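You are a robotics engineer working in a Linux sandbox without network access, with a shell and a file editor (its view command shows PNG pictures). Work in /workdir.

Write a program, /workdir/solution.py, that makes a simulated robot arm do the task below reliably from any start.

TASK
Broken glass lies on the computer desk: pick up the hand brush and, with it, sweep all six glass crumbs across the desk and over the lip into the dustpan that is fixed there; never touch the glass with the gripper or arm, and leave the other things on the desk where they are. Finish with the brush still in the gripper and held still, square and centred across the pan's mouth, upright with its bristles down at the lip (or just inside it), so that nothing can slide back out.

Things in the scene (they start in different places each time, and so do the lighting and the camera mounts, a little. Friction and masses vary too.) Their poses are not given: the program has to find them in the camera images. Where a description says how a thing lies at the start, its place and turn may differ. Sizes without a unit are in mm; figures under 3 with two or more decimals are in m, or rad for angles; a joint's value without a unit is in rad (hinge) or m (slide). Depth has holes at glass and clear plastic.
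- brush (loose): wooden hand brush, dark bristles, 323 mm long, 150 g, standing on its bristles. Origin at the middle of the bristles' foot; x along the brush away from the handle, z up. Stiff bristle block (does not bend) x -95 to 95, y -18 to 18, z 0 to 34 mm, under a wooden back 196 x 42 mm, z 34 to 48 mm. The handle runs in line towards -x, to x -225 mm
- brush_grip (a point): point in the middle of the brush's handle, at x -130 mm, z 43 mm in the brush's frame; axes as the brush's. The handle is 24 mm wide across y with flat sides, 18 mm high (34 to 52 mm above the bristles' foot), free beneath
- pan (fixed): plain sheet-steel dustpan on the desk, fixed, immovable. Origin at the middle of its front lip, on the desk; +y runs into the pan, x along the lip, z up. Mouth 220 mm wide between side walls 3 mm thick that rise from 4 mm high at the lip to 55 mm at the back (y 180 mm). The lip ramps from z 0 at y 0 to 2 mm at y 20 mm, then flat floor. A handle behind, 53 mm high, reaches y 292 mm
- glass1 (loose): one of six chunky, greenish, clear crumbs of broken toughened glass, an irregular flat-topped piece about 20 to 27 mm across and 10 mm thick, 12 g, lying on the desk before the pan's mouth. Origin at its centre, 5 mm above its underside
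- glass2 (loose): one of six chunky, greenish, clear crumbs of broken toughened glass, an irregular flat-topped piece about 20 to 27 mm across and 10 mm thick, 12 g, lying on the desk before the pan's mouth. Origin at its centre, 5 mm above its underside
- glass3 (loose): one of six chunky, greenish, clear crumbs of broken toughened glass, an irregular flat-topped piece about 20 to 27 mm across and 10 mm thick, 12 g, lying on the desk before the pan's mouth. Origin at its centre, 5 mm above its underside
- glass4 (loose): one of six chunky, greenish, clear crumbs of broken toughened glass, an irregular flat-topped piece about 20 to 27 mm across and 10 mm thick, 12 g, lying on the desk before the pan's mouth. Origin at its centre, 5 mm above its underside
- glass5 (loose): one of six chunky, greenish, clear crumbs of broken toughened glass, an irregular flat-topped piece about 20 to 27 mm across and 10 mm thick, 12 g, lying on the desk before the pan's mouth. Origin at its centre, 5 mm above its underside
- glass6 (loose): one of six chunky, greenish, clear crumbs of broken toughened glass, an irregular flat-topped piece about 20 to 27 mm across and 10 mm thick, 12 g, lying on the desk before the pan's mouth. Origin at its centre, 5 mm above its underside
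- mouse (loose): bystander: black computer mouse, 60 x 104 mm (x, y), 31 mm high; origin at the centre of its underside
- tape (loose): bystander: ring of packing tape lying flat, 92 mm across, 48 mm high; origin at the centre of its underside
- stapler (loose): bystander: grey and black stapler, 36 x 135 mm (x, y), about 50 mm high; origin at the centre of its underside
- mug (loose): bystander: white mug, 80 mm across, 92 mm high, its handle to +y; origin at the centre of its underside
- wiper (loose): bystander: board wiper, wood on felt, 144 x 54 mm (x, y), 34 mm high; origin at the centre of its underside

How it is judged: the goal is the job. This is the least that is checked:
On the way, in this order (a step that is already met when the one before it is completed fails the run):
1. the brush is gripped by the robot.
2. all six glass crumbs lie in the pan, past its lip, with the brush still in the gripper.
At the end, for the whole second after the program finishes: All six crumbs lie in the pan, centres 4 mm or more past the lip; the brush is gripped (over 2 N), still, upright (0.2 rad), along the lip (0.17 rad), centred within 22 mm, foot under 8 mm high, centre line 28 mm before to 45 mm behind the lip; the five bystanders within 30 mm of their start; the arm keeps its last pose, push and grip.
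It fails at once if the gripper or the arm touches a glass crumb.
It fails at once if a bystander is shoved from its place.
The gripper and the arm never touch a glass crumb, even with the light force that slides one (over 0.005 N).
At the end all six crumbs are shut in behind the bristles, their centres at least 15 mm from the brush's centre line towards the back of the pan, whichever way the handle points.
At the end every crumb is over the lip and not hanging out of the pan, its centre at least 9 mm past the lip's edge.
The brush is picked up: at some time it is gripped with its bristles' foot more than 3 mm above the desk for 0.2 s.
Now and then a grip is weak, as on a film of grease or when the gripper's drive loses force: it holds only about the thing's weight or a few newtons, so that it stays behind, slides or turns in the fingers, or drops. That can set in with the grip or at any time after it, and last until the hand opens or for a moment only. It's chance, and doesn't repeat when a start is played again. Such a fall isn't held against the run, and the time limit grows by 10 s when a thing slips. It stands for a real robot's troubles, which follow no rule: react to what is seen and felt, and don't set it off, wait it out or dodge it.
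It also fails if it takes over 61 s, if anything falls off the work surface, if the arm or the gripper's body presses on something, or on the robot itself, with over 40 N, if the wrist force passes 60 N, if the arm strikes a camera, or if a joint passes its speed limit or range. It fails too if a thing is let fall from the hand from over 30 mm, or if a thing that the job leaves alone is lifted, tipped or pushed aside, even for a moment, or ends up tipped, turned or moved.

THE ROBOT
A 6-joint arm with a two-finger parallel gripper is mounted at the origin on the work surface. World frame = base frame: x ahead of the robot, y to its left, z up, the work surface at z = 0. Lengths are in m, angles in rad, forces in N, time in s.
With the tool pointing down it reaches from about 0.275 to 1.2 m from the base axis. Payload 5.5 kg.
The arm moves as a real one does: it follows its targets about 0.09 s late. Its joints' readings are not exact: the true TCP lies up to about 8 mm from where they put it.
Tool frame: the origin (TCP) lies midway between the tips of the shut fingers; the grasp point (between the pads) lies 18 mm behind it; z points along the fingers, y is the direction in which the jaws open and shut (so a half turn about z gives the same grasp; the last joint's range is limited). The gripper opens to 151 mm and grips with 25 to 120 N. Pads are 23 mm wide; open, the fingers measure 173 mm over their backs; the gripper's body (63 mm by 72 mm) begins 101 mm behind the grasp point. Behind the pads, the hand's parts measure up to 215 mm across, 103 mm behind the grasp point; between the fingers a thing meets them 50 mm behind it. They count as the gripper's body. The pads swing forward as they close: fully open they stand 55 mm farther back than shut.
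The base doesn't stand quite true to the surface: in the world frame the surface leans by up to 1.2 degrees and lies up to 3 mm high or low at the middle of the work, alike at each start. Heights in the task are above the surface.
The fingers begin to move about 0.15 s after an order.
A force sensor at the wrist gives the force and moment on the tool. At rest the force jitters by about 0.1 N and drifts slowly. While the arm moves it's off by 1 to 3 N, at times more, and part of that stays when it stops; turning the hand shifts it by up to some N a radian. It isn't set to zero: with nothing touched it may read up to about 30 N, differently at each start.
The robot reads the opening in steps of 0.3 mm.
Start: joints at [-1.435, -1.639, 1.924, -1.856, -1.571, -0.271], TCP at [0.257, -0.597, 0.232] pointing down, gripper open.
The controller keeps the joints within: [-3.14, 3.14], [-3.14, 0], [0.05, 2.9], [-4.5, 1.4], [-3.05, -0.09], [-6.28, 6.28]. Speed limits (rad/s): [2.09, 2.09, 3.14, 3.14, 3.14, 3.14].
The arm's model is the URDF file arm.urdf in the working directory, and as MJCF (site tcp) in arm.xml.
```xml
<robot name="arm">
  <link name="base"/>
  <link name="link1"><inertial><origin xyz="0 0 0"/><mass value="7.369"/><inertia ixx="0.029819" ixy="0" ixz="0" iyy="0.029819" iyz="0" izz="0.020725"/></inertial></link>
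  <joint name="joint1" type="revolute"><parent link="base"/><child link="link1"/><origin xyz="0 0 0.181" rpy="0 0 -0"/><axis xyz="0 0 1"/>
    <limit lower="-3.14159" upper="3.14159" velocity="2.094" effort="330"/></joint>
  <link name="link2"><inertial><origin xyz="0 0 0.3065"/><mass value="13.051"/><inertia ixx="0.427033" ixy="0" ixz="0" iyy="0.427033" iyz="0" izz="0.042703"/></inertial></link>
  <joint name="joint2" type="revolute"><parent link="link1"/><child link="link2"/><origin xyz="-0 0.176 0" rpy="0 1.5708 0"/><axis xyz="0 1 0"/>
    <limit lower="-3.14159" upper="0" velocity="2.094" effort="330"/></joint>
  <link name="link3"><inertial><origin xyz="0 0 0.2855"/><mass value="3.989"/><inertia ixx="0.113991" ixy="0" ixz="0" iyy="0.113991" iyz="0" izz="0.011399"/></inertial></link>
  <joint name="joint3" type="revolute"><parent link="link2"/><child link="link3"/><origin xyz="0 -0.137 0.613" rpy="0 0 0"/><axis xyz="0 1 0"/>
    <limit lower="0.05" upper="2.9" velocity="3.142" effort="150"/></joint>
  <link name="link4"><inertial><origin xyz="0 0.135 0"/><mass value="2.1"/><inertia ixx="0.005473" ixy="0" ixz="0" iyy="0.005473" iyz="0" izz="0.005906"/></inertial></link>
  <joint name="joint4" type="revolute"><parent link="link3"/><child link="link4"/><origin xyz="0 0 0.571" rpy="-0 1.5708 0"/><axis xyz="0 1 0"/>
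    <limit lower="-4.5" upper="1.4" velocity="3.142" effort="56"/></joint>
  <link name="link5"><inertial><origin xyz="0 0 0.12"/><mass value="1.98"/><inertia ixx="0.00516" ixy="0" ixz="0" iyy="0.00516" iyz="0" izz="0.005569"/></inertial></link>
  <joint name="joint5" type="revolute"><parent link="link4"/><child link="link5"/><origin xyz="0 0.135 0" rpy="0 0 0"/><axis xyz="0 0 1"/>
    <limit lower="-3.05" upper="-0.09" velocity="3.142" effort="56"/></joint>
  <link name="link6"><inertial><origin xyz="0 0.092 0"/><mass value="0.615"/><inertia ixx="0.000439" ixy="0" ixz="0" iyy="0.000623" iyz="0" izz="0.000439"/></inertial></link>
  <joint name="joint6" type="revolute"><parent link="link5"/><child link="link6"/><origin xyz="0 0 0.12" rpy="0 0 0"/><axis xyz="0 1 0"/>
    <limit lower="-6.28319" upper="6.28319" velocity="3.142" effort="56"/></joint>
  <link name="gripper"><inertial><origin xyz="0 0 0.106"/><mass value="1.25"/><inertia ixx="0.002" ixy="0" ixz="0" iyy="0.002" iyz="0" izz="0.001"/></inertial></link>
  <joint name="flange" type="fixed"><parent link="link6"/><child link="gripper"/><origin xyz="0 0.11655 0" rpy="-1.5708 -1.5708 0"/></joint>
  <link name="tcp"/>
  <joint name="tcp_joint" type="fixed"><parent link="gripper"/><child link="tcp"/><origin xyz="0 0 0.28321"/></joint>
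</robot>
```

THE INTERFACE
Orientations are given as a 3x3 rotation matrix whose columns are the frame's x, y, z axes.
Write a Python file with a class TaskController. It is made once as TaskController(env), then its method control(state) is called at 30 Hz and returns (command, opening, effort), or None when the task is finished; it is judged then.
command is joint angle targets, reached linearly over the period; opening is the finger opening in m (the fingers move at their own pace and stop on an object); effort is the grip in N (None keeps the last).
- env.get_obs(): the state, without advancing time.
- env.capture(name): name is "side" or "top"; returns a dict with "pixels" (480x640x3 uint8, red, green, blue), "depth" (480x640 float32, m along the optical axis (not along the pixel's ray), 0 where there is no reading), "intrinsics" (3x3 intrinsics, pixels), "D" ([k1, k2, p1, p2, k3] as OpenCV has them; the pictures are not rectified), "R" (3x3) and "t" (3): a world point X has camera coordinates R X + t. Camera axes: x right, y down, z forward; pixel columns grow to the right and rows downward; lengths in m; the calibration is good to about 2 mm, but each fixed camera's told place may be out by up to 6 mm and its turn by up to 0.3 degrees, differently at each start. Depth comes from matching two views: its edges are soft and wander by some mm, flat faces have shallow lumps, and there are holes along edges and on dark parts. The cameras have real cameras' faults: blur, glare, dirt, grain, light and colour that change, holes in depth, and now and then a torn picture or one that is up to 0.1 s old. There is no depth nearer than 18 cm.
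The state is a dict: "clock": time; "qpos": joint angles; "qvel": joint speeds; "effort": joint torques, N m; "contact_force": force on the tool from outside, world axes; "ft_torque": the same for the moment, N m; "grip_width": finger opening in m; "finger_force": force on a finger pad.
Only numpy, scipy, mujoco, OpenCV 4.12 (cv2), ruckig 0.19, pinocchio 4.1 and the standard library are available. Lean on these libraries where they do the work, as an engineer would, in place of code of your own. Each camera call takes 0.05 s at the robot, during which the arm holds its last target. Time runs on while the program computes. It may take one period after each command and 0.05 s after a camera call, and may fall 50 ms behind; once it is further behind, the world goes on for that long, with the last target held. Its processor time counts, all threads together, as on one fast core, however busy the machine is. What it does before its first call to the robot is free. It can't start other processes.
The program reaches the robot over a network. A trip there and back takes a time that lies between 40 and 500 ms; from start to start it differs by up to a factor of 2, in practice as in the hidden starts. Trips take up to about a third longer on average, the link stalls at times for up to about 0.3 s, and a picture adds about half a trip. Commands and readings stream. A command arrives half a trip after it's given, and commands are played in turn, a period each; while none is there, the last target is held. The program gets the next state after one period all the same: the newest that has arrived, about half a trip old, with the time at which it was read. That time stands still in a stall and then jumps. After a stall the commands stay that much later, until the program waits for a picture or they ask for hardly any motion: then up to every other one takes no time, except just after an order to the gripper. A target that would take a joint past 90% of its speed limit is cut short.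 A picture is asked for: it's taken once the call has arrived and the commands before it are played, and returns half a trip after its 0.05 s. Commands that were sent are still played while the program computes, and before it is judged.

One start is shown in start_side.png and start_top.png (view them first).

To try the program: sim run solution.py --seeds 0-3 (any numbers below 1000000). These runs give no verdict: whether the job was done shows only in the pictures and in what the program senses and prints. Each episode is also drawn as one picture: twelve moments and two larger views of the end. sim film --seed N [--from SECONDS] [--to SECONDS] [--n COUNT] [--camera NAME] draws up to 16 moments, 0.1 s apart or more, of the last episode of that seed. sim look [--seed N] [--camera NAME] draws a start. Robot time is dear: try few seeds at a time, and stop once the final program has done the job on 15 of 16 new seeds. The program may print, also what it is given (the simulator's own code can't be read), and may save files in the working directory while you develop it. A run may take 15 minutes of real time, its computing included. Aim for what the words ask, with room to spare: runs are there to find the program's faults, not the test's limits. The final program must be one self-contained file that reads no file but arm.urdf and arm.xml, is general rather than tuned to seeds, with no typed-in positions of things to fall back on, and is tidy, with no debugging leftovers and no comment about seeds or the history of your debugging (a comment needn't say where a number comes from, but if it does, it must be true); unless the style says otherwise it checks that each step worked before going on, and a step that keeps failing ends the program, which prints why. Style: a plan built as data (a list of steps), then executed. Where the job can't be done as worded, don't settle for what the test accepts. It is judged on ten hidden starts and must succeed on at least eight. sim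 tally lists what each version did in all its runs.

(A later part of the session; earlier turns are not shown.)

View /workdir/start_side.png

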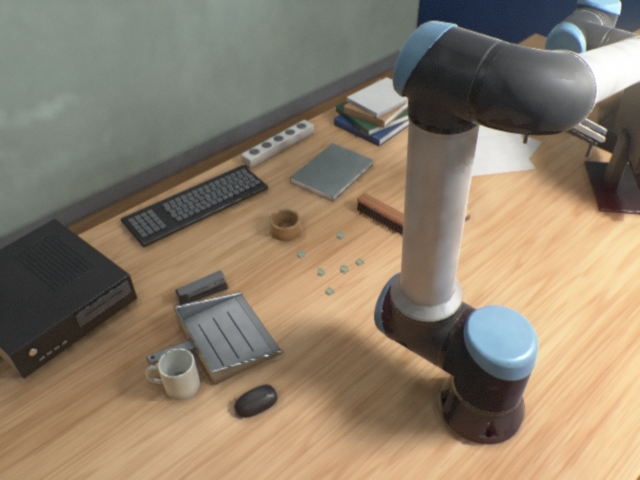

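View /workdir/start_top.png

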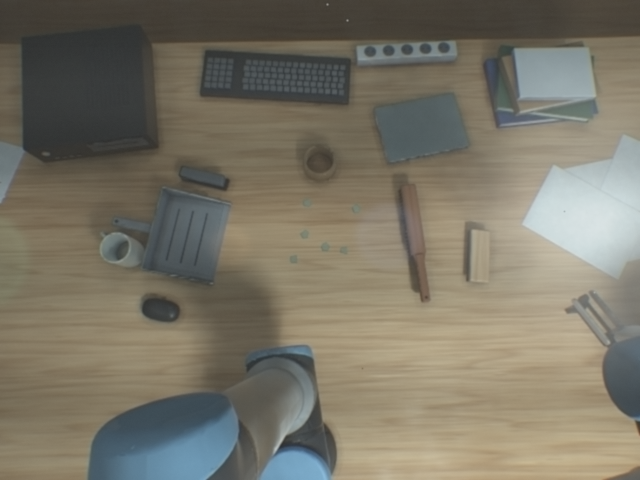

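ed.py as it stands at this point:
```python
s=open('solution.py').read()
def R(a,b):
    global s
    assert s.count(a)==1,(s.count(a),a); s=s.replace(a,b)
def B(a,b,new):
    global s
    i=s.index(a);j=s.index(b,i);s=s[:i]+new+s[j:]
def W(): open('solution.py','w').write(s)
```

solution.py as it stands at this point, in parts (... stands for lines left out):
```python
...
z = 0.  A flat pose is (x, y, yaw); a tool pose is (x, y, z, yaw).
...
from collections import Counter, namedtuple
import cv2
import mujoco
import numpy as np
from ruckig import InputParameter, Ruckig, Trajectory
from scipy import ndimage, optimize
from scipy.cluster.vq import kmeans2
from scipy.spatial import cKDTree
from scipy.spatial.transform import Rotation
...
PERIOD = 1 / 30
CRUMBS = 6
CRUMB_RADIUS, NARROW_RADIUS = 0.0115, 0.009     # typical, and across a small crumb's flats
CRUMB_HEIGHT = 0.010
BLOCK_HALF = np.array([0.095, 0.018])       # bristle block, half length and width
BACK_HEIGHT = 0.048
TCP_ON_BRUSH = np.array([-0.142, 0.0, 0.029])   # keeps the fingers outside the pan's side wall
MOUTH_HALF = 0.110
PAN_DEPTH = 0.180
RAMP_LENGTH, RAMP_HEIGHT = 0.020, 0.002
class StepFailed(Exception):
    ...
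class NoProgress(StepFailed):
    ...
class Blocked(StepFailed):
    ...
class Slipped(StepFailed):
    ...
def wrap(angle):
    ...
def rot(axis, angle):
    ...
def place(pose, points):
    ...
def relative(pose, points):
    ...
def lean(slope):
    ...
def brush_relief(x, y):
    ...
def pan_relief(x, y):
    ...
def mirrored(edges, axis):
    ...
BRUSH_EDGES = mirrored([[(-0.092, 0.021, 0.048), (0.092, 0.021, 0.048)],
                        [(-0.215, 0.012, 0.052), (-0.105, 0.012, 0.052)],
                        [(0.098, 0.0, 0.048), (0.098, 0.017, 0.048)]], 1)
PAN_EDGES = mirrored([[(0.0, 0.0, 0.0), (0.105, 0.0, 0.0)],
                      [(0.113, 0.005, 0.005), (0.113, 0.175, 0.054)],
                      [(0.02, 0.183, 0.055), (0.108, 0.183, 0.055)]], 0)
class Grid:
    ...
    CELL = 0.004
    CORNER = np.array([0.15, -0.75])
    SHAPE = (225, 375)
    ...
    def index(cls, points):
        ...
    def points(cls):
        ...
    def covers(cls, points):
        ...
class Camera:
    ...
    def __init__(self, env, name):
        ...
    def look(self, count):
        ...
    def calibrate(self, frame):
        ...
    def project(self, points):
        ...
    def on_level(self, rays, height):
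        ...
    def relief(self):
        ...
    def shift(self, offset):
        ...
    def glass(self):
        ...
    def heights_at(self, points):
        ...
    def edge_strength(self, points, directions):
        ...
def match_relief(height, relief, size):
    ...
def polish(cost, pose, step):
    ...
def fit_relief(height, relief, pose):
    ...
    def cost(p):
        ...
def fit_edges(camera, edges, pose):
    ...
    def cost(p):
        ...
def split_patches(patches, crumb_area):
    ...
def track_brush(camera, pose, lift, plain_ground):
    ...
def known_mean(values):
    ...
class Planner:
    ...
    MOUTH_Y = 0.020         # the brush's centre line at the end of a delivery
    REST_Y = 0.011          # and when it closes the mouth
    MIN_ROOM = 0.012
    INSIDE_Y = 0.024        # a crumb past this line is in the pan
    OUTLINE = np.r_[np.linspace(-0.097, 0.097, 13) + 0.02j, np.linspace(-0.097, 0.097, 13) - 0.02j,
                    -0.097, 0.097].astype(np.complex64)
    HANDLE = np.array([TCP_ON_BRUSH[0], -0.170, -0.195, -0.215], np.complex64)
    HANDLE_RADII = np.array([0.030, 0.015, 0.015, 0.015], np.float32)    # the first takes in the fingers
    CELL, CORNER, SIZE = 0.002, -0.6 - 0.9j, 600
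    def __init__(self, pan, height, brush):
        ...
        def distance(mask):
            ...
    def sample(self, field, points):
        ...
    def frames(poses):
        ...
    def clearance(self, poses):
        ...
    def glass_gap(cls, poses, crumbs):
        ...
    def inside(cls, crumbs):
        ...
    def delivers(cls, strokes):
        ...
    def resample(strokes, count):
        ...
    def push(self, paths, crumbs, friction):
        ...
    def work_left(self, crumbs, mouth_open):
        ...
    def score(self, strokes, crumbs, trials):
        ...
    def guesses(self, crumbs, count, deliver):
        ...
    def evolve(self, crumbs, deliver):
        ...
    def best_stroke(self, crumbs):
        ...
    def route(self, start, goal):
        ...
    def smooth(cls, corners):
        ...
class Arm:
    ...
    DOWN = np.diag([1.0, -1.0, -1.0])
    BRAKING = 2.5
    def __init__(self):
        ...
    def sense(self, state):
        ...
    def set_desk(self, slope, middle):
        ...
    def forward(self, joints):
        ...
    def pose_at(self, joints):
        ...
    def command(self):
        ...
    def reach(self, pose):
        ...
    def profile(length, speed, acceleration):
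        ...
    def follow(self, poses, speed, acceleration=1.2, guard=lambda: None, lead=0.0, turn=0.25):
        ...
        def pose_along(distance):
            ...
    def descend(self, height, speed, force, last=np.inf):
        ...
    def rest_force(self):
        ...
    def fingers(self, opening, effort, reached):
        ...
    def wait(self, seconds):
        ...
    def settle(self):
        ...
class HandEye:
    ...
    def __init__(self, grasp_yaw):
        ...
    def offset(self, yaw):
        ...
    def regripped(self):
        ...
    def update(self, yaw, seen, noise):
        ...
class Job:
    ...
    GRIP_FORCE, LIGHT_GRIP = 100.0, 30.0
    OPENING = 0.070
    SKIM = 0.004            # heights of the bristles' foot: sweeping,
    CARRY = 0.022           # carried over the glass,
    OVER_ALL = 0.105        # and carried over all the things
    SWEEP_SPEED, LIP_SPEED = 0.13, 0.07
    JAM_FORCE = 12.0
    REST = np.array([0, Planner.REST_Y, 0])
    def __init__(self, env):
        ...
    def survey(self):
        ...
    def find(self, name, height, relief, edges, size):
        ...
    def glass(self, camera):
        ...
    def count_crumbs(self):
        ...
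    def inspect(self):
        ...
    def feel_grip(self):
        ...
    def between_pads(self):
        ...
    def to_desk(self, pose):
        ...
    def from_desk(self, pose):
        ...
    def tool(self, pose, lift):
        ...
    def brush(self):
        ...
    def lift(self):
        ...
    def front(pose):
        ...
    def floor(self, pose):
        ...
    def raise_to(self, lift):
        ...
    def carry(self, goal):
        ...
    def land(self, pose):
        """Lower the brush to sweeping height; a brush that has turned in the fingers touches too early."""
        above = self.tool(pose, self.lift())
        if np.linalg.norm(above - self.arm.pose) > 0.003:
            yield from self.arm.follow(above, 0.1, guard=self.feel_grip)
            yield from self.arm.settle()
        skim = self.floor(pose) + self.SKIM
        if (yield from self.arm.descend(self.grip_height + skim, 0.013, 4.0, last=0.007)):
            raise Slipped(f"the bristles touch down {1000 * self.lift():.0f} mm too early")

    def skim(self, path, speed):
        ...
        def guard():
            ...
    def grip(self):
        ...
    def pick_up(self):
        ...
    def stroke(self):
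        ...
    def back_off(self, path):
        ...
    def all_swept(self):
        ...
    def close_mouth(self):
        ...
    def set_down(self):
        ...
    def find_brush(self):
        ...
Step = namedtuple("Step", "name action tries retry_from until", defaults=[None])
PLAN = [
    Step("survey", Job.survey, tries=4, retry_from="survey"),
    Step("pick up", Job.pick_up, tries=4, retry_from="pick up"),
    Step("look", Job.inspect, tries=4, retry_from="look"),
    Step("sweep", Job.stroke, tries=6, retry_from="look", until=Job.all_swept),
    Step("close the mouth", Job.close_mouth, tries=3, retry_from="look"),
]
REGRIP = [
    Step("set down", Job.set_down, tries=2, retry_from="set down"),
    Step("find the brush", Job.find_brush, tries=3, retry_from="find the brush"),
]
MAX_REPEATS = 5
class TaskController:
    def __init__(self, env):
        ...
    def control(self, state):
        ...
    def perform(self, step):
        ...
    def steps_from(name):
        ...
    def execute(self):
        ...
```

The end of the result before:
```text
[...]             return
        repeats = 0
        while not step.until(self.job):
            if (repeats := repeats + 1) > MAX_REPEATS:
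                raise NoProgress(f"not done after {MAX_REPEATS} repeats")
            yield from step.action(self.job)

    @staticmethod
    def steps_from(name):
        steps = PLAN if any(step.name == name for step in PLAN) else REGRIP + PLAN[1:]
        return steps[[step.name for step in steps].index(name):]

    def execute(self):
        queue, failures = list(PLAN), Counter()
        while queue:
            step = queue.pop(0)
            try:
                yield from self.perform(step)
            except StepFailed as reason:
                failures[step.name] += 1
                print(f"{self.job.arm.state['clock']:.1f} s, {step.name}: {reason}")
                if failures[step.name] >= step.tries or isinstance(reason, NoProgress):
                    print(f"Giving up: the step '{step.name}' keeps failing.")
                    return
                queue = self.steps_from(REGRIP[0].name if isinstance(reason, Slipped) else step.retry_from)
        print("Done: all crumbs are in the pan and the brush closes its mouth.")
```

```bash
cd /workdir; python - <<'E'
from ed import *
R('''        if (yield from self.arm.descend(self.grip_height + skim, 0.013, 4.0, last=0.007)):
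            raise Slipped(f"the bristles touch down {1000 * self.lift():.0f} mm too early")''','''        if (yield from self.arm.descend(self.grip_height + skim, 0.013, 4.0, last=0.007)):
            raise Slipped(f"the brush meets something {1000 * self.lift():.0f} mm above the desk")''')
W()
E
cat > ends.py <<'E'
import sys,re,cv2,numpy as np
o=[]
for f in re.findall(r'picture: (\S+)',open(sys.argv[1]).read()):
    im=cv2.imread(f);a=cv2.resize(im[775:1015,80:500],None,fx=1.5,fy=1.5,interpolation=cv2.INTER_CUBIC);b=cv2.resize(im[890:1050,750:910],(360,360),interpolation=cv2.INTER_CUBIC)
    r=np.hstack([a,b]);cv2.putText(r,f.split('_')[-1][:-4],(5,25),0,.9,(0,0,255),2);o.append(r)
cv2.imwrite('m.png',np.vstack([np.hstack(o[i:i+2]) for i in range(0,len(o),2)]))
E
sim run solution.py --seeds 100-107 | tee f1.log | grep -v drawn; python ends.py f1.log
```

View /workdir/m.png

```text
seed 100: ran (26.13 s, 0.59 s of it while the program computed)
  peaks (forces smoothed over 0.04 s; joint_speed as a share of its limit): {'wrist_N': 14.06, 'joint_speed': 0.3}
  printed:
    5.0 s, look: the grip has changed to 0 N at 0.5 mm
    8.0 s, pick up: the grip has changed to 28 N at 22.3 mm
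    Done: all crumbs are in the pan and the brush closes its mouth.
seed 101: ran (30.21 s, 1.37 s of it while the program computed)
  peaks (forces smoothed over 0.04 s; joint_speed as a share of its limit): {'wrist_N': 10.59, 'joint_speed': 0.35}
  printed:
    Done: all crumbs are in the pan and the brush closes its mouth.
seed 102: ran (19.84 s, 0.6 s of it while the program computed)
  peaks (forces smoothed over 0.04 s; joint_speed as a share of its limit): {'wrist_N': 12.09, 'joint_speed': 0.29}
  printed:
    Done: all crumbs are in the pan and the brush closes its mouth.
seed 103: ran (19.15 s, 0.57 s of it while the program computed)
  peaks (forces smoothed over 0.04 s; joint_speed as a share of its limit): {'wrist_N': 9.45, 'joint_speed': 0.34}
  printed:
    Done: all crumbs are in the pan and the brush closes its mouth.
seed 104: ran (18.2 s, 0.57 s of it while the program computed)
  peaks (forces smoothed over 0.04 s; joint_speed as a share of its limit): {'wrist_N': 9.71, 'joint_speed': 0.27}
  printed:
    Done: all crumbs are in the pan and the brush closes its mouth.
seed 105: ran (30.77 s, 1.65 s of it while the program computed)
  peaks (forces smoothed over 0.04 s; joint_speed as a share of its limit): {'wrist_N': 11.33, 'joint_speed': 0.45}
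  printed:
    Done: all crumbs are in the pan and the brush closes its mouth.
seed 106: ran (18.19 s, 0.6 s of it while the program computed)
  peaks (forces smoothed over 0.04 s; joint_speed as a share of its limit): {'wrist_N': 11.32, 'joint_speed': 0.28}
  printed:
    Done: all crumbs are in the pan and the brush closes its mouth.
seed 107: ran (30.26 s, 0.84 s of it while the program computed)
  peaks (forces smoothed over 0.04 s; joint_speed as a share of its limit): {'wrist_N': 10.78, 'joint_speed': 0.34}
  printed:
    17.0 s, close the mouth: the grip has changed to 12 N at 23.3 mm
    Done: all crumbs are in the pan and the brush closes its mouth.
8 run
```

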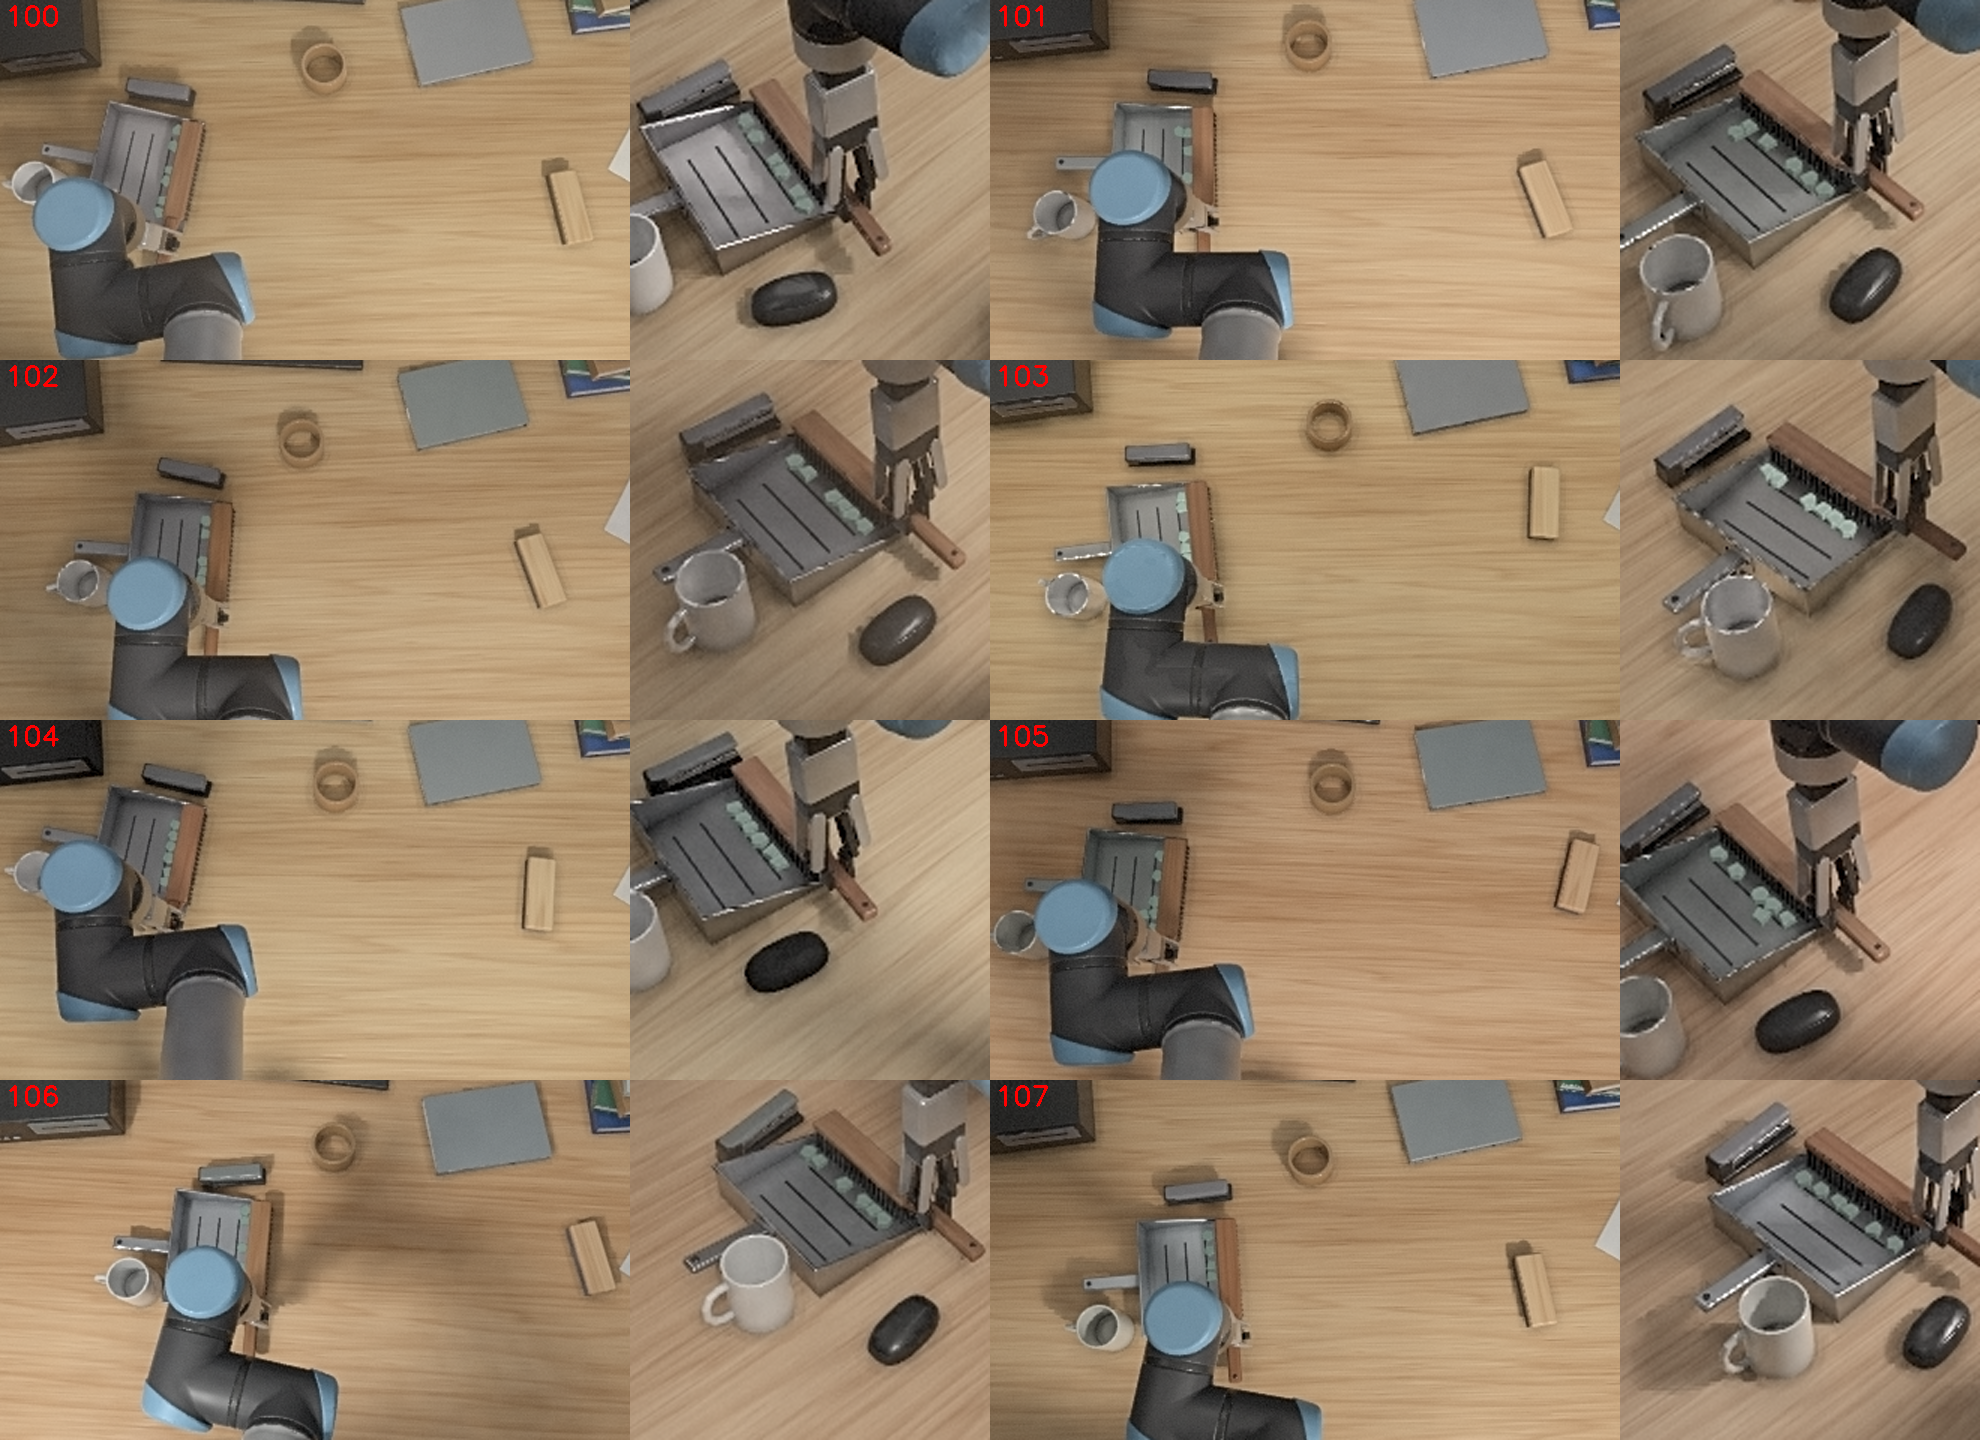

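```bash
cd /workdir; sim run solution.py --seeds 108-115 | tee f2.log | grep -v drawn; python ends.py f2.log; sim tally | tail -8
```

View /workdir/m.png

```text
seed 108: ran (28.88 s, 0.82 s of it while the program computed)
  peaks (forces smoothed over 0.04 s; joint_speed as a share of its limit): {'wrist_N': 9.49, 'joint_speed': 0.42}
  printed:
    Done: all crumbs are in the pan and the brush closes its mouth.
seed 109: ran (19.46 s, 0.57 s of it while the program computed)
  peaks (forces smoothed over 0.04 s; joint_speed as a share of its limit): {'wrist_N': 9.81, 'joint_speed': 0.28}
  printed:
    Done: all crumbs are in the pan and the brush closes its mouth.
seed 110: ran (29.27 s, 1.59 s of it while the program computed)
  peaks (forces smoothed over 0.04 s; joint_speed as a share of its limit): {'wrist_N': 11.21, 'joint_speed': 0.36}
  printed:
    Done: all crumbs are in the pan and the brush closes its mouth.
seed 111: ran (20.94 s, 0.57 s of it while the program computed)
  peaks (forces smoothed over 0.04 s; joint_speed as a share of its limit): {'wrist_N': 10.53, 'joint_speed': 0.34}
  printed:
    16.9 s, close the mouth: not all crumbs are seen behind the bristles
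    Done: all crumbs are in the pan and the brush closes its mouth.
seed 112: ran (21.11 s, 1.32 s of it while the program computed)
  peaks (forces smoothed over 0.04 s; joint_speed as a share of its limit): {'wrist_N': 10.56, 'joint_speed': 0.28}
  printed:
    Done: all crumbs are in the pan and the brush closes its mouth.
seed 113: ran (44.08 s, 1.35 s of it while the program computed)
  peaks (forces smoothed over 0.04 s; joint_speed as a share of its limit): {'wrist_N': 11.42, 'joint_speed': 0.36}
  printed:
    32.5 s, close the mouth: not all crumbs are seen behind the bristles
    Done: all crumbs are in the pan and the brush closes its mouth.
seed 114: ran (18.16 s, 0.56 s of it while the program computed)
  peaks (forces smoothed over 0.04 s; joint_speed as a share of its limit): {'wrist_N': 10.71, 'joint_speed': 0.29}
  printed:
    Done: all crumbs are in the pan and the brush closes its mouth.
seed 115: ran (18.06 s, 0.57 s of it while the program computed)
  peaks (forces smoothed over 0.04 s; joint_speed as a share of its limit): {'wrist_N': 9.56, 'joint_speed': 0.25}
  printed:
    Done: all crumbs are in the pan and the brush closes its mouth.
8 run
version 2, dev.py: 3 runs, on seeds 1-3; peak wrist force 22 N, highest fall 0 mm, largest shift of a thing to be left alone 0 mm
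version 3, dev.py: 4 runs, on seeds 3,9,11,14; peak wrist force 21 N, highest fall 0 mm, largest shift of a thing to be left alone 0 mm
version 4, dev.py: 1 runs, on seeds 14; peak wrist force 11 N, highest fall 0 mm, largest shift of a thing to be left alone 0 mm
version 5, dev.py: 1 runs, on seeds 14; peak wrist force 17 N, highest fall 0 mm, largest shift of a thing to be left alone 0 mm
version 6, dev.py: 8 runs, on seeds 20-27; peak wrist force 11 N, highest fall 0 mm, largest shift of a thing to be left alone 0 mm
version 7, dev.py: 4 runs, on seeds 20-23; peak wrist force 30 N, highest fall 9 mm, largest shift of a thing to be left alone 0 mm
version 8, dev.py: 2 runs, on seeds 20,23; peak wrist force 11 N, highest fall 9 mm, largest shift of a thing to be left alone 0 mm
version 9, solution.py as it stands: 16 runs, on seeds 100-115; peak wrist force 14 N, highest fall 5 mm, largest shift of a thing to be left alone 0 mm
```

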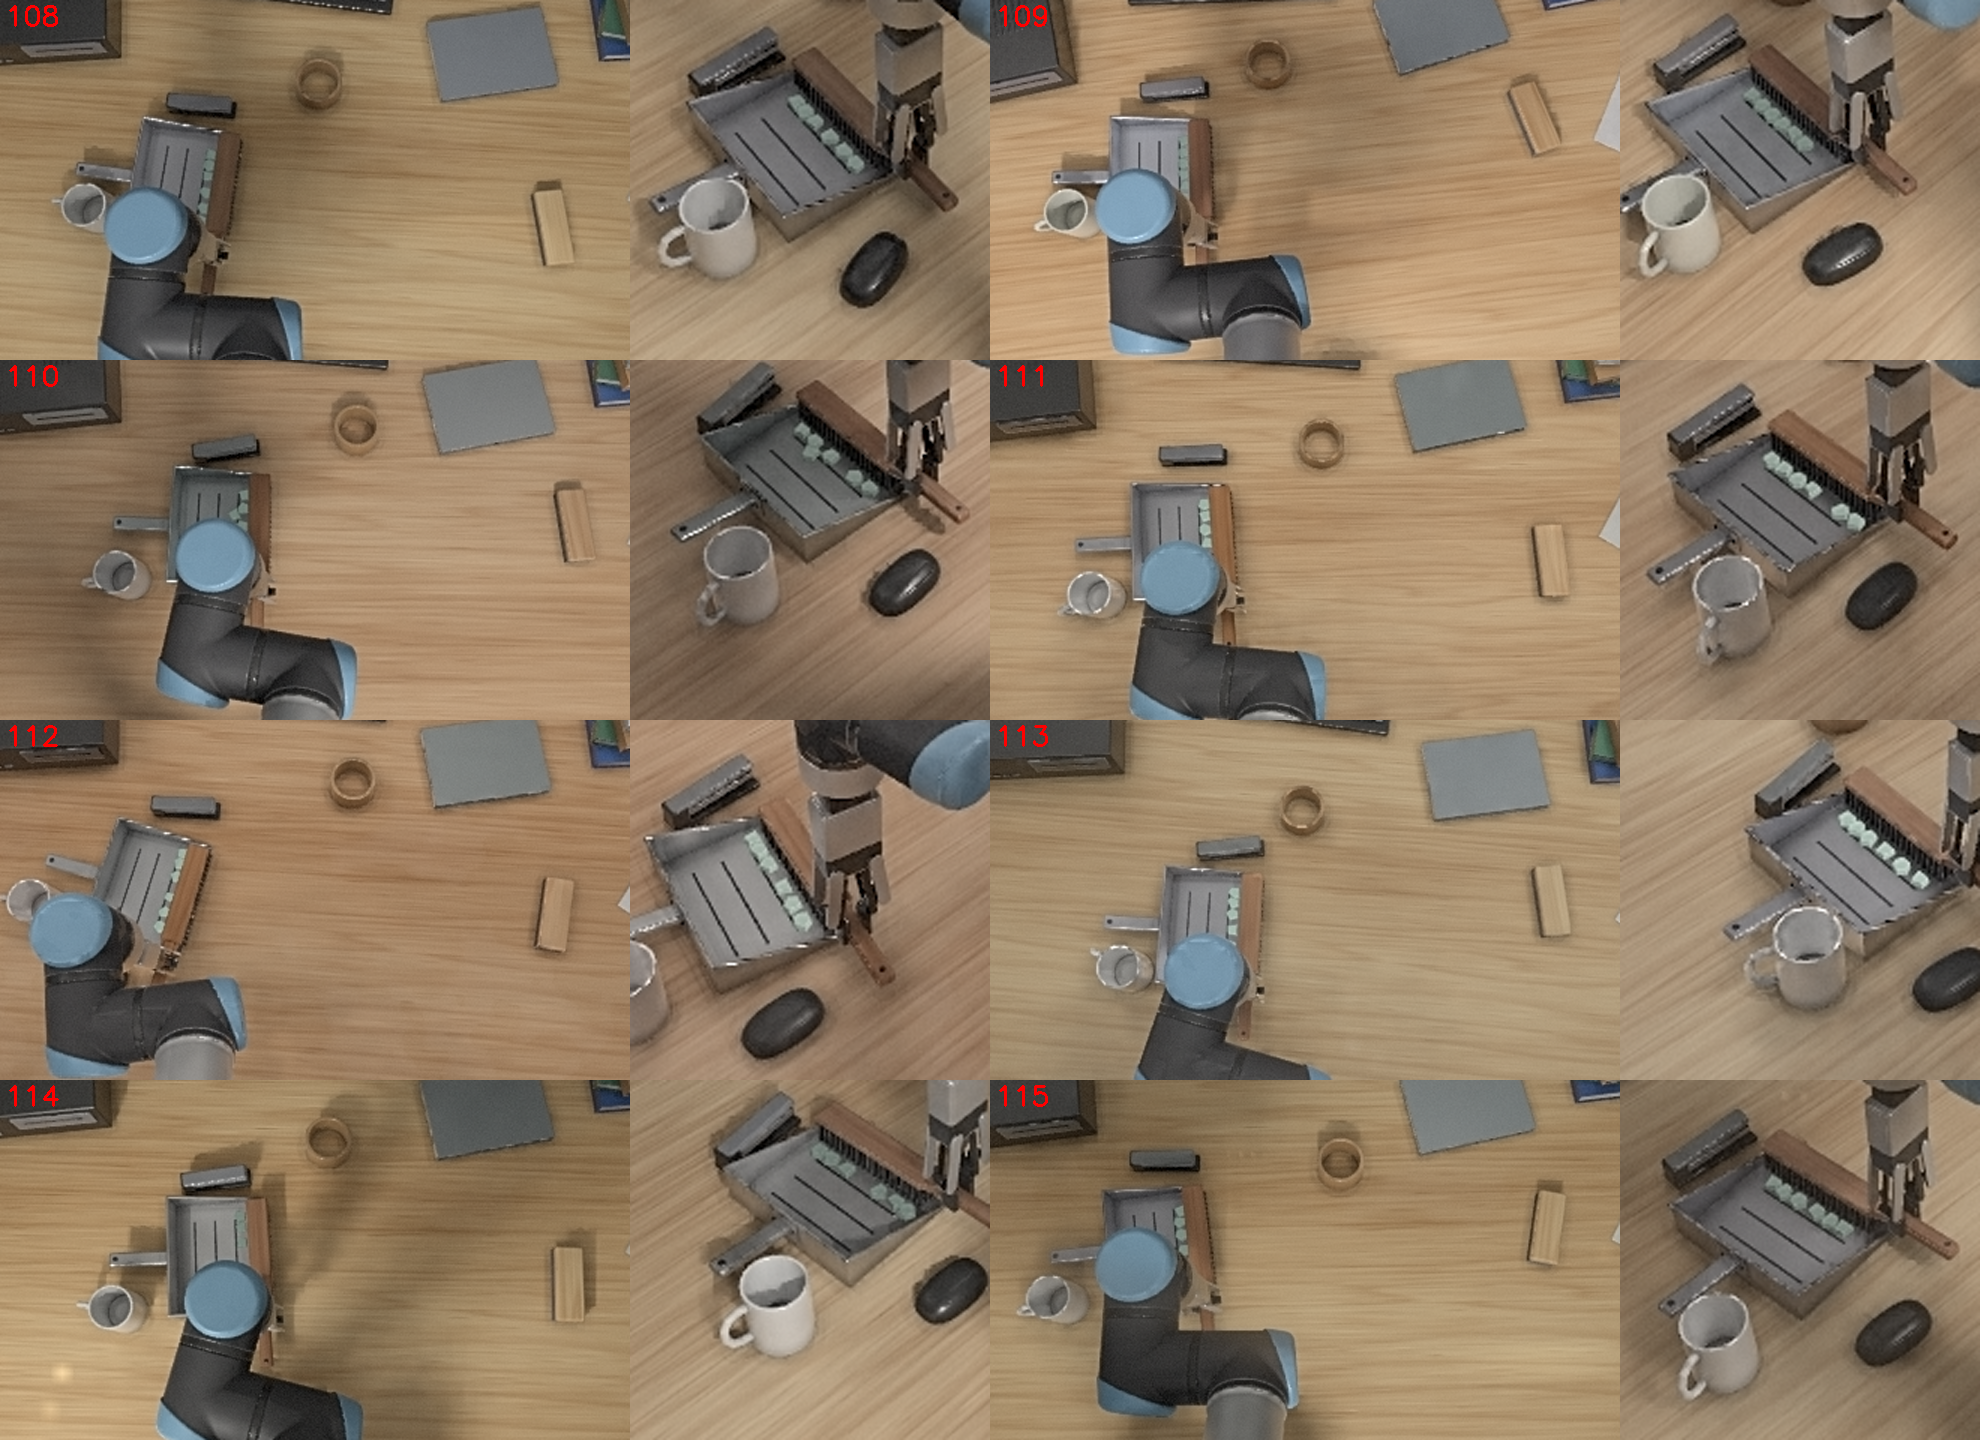

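```bash
cd /workdir; python - <<'E'
import cv2,glob,numpy as np
cv2.imwrite('m.png',np.hstack([cv2.resize(cv2.imread(glob.glob(f'pics/film_*_{s}.png')[0])[905:1005,800:910],None,fx=7,fy=7,interpolation=cv2.INTER_CUBIC) for s in(111,113)]))
E
grep -n -i -E "seed|debug|pickle|open\(|print\(|^import|^from" solution.py; mv bench.py dbg.py dev.py ed.py ends.py grab.py im.py inj.py lg.py lib.py r[123].py v[123].py *.log old/; rm -rf data __pycache__; ls
```

View /workdir/m.png

```text
9:from collections import Counter, namedtuple
11:import cv2
12:import mujoco
13:import numpy as np
14:from ruckig import InputParameter, Ruckig, Trajectory
15:from scipy import ndimage, optimize
16:from scipy.cluster.vq import kmeans2
17:from scipy.spatial import cKDTree
18:from scipy.spatial.transform import Rotation
1079:                print(f"{self.job.arm.state['clock']:.1f} s, {step.name}: {reason}")
1081:                    print(f"Giving up: the step '{step.name}' keeps failing.")
1084:        print("Done: all crumbs are in the pan and the brush closes its mouth.")
arm.urdf
arm.xml
m.png
m2.png
old
pics
solution.py
start_side.png
start_top.png
```

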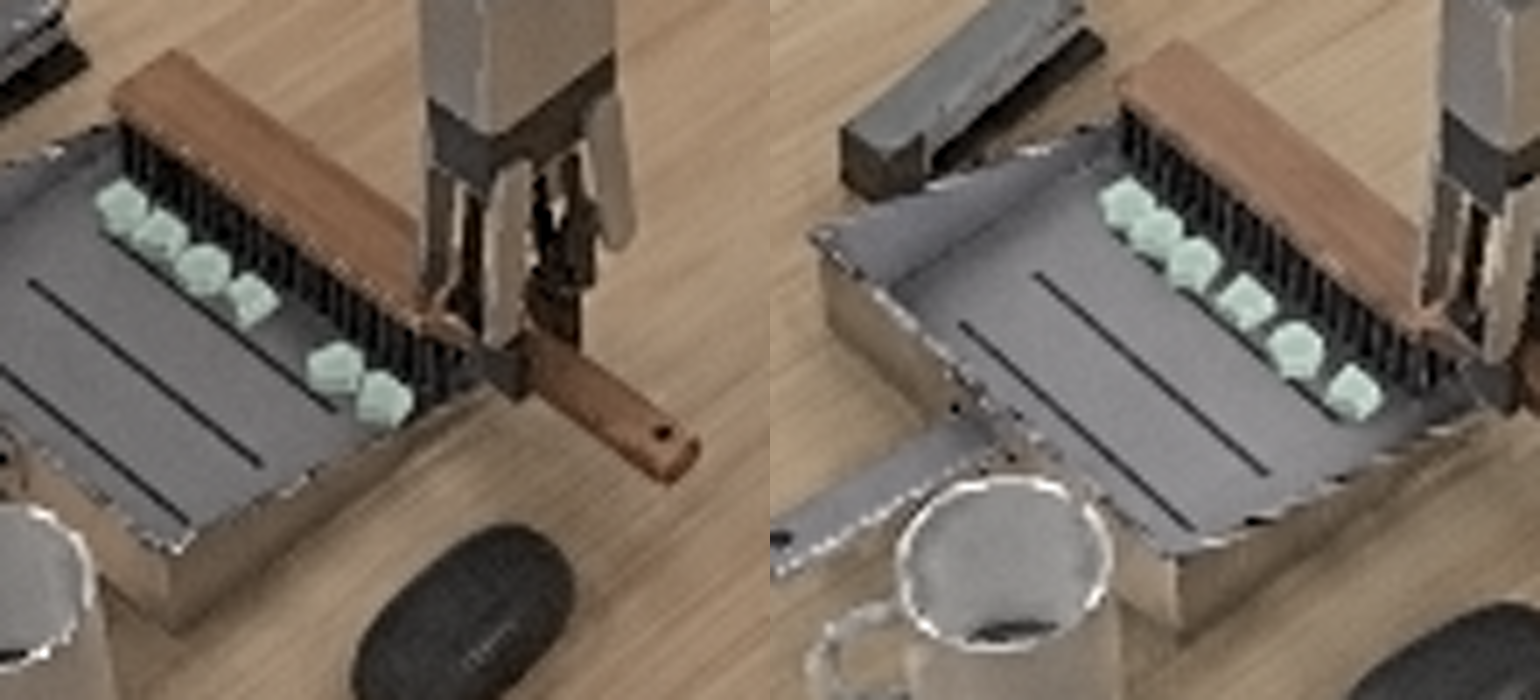

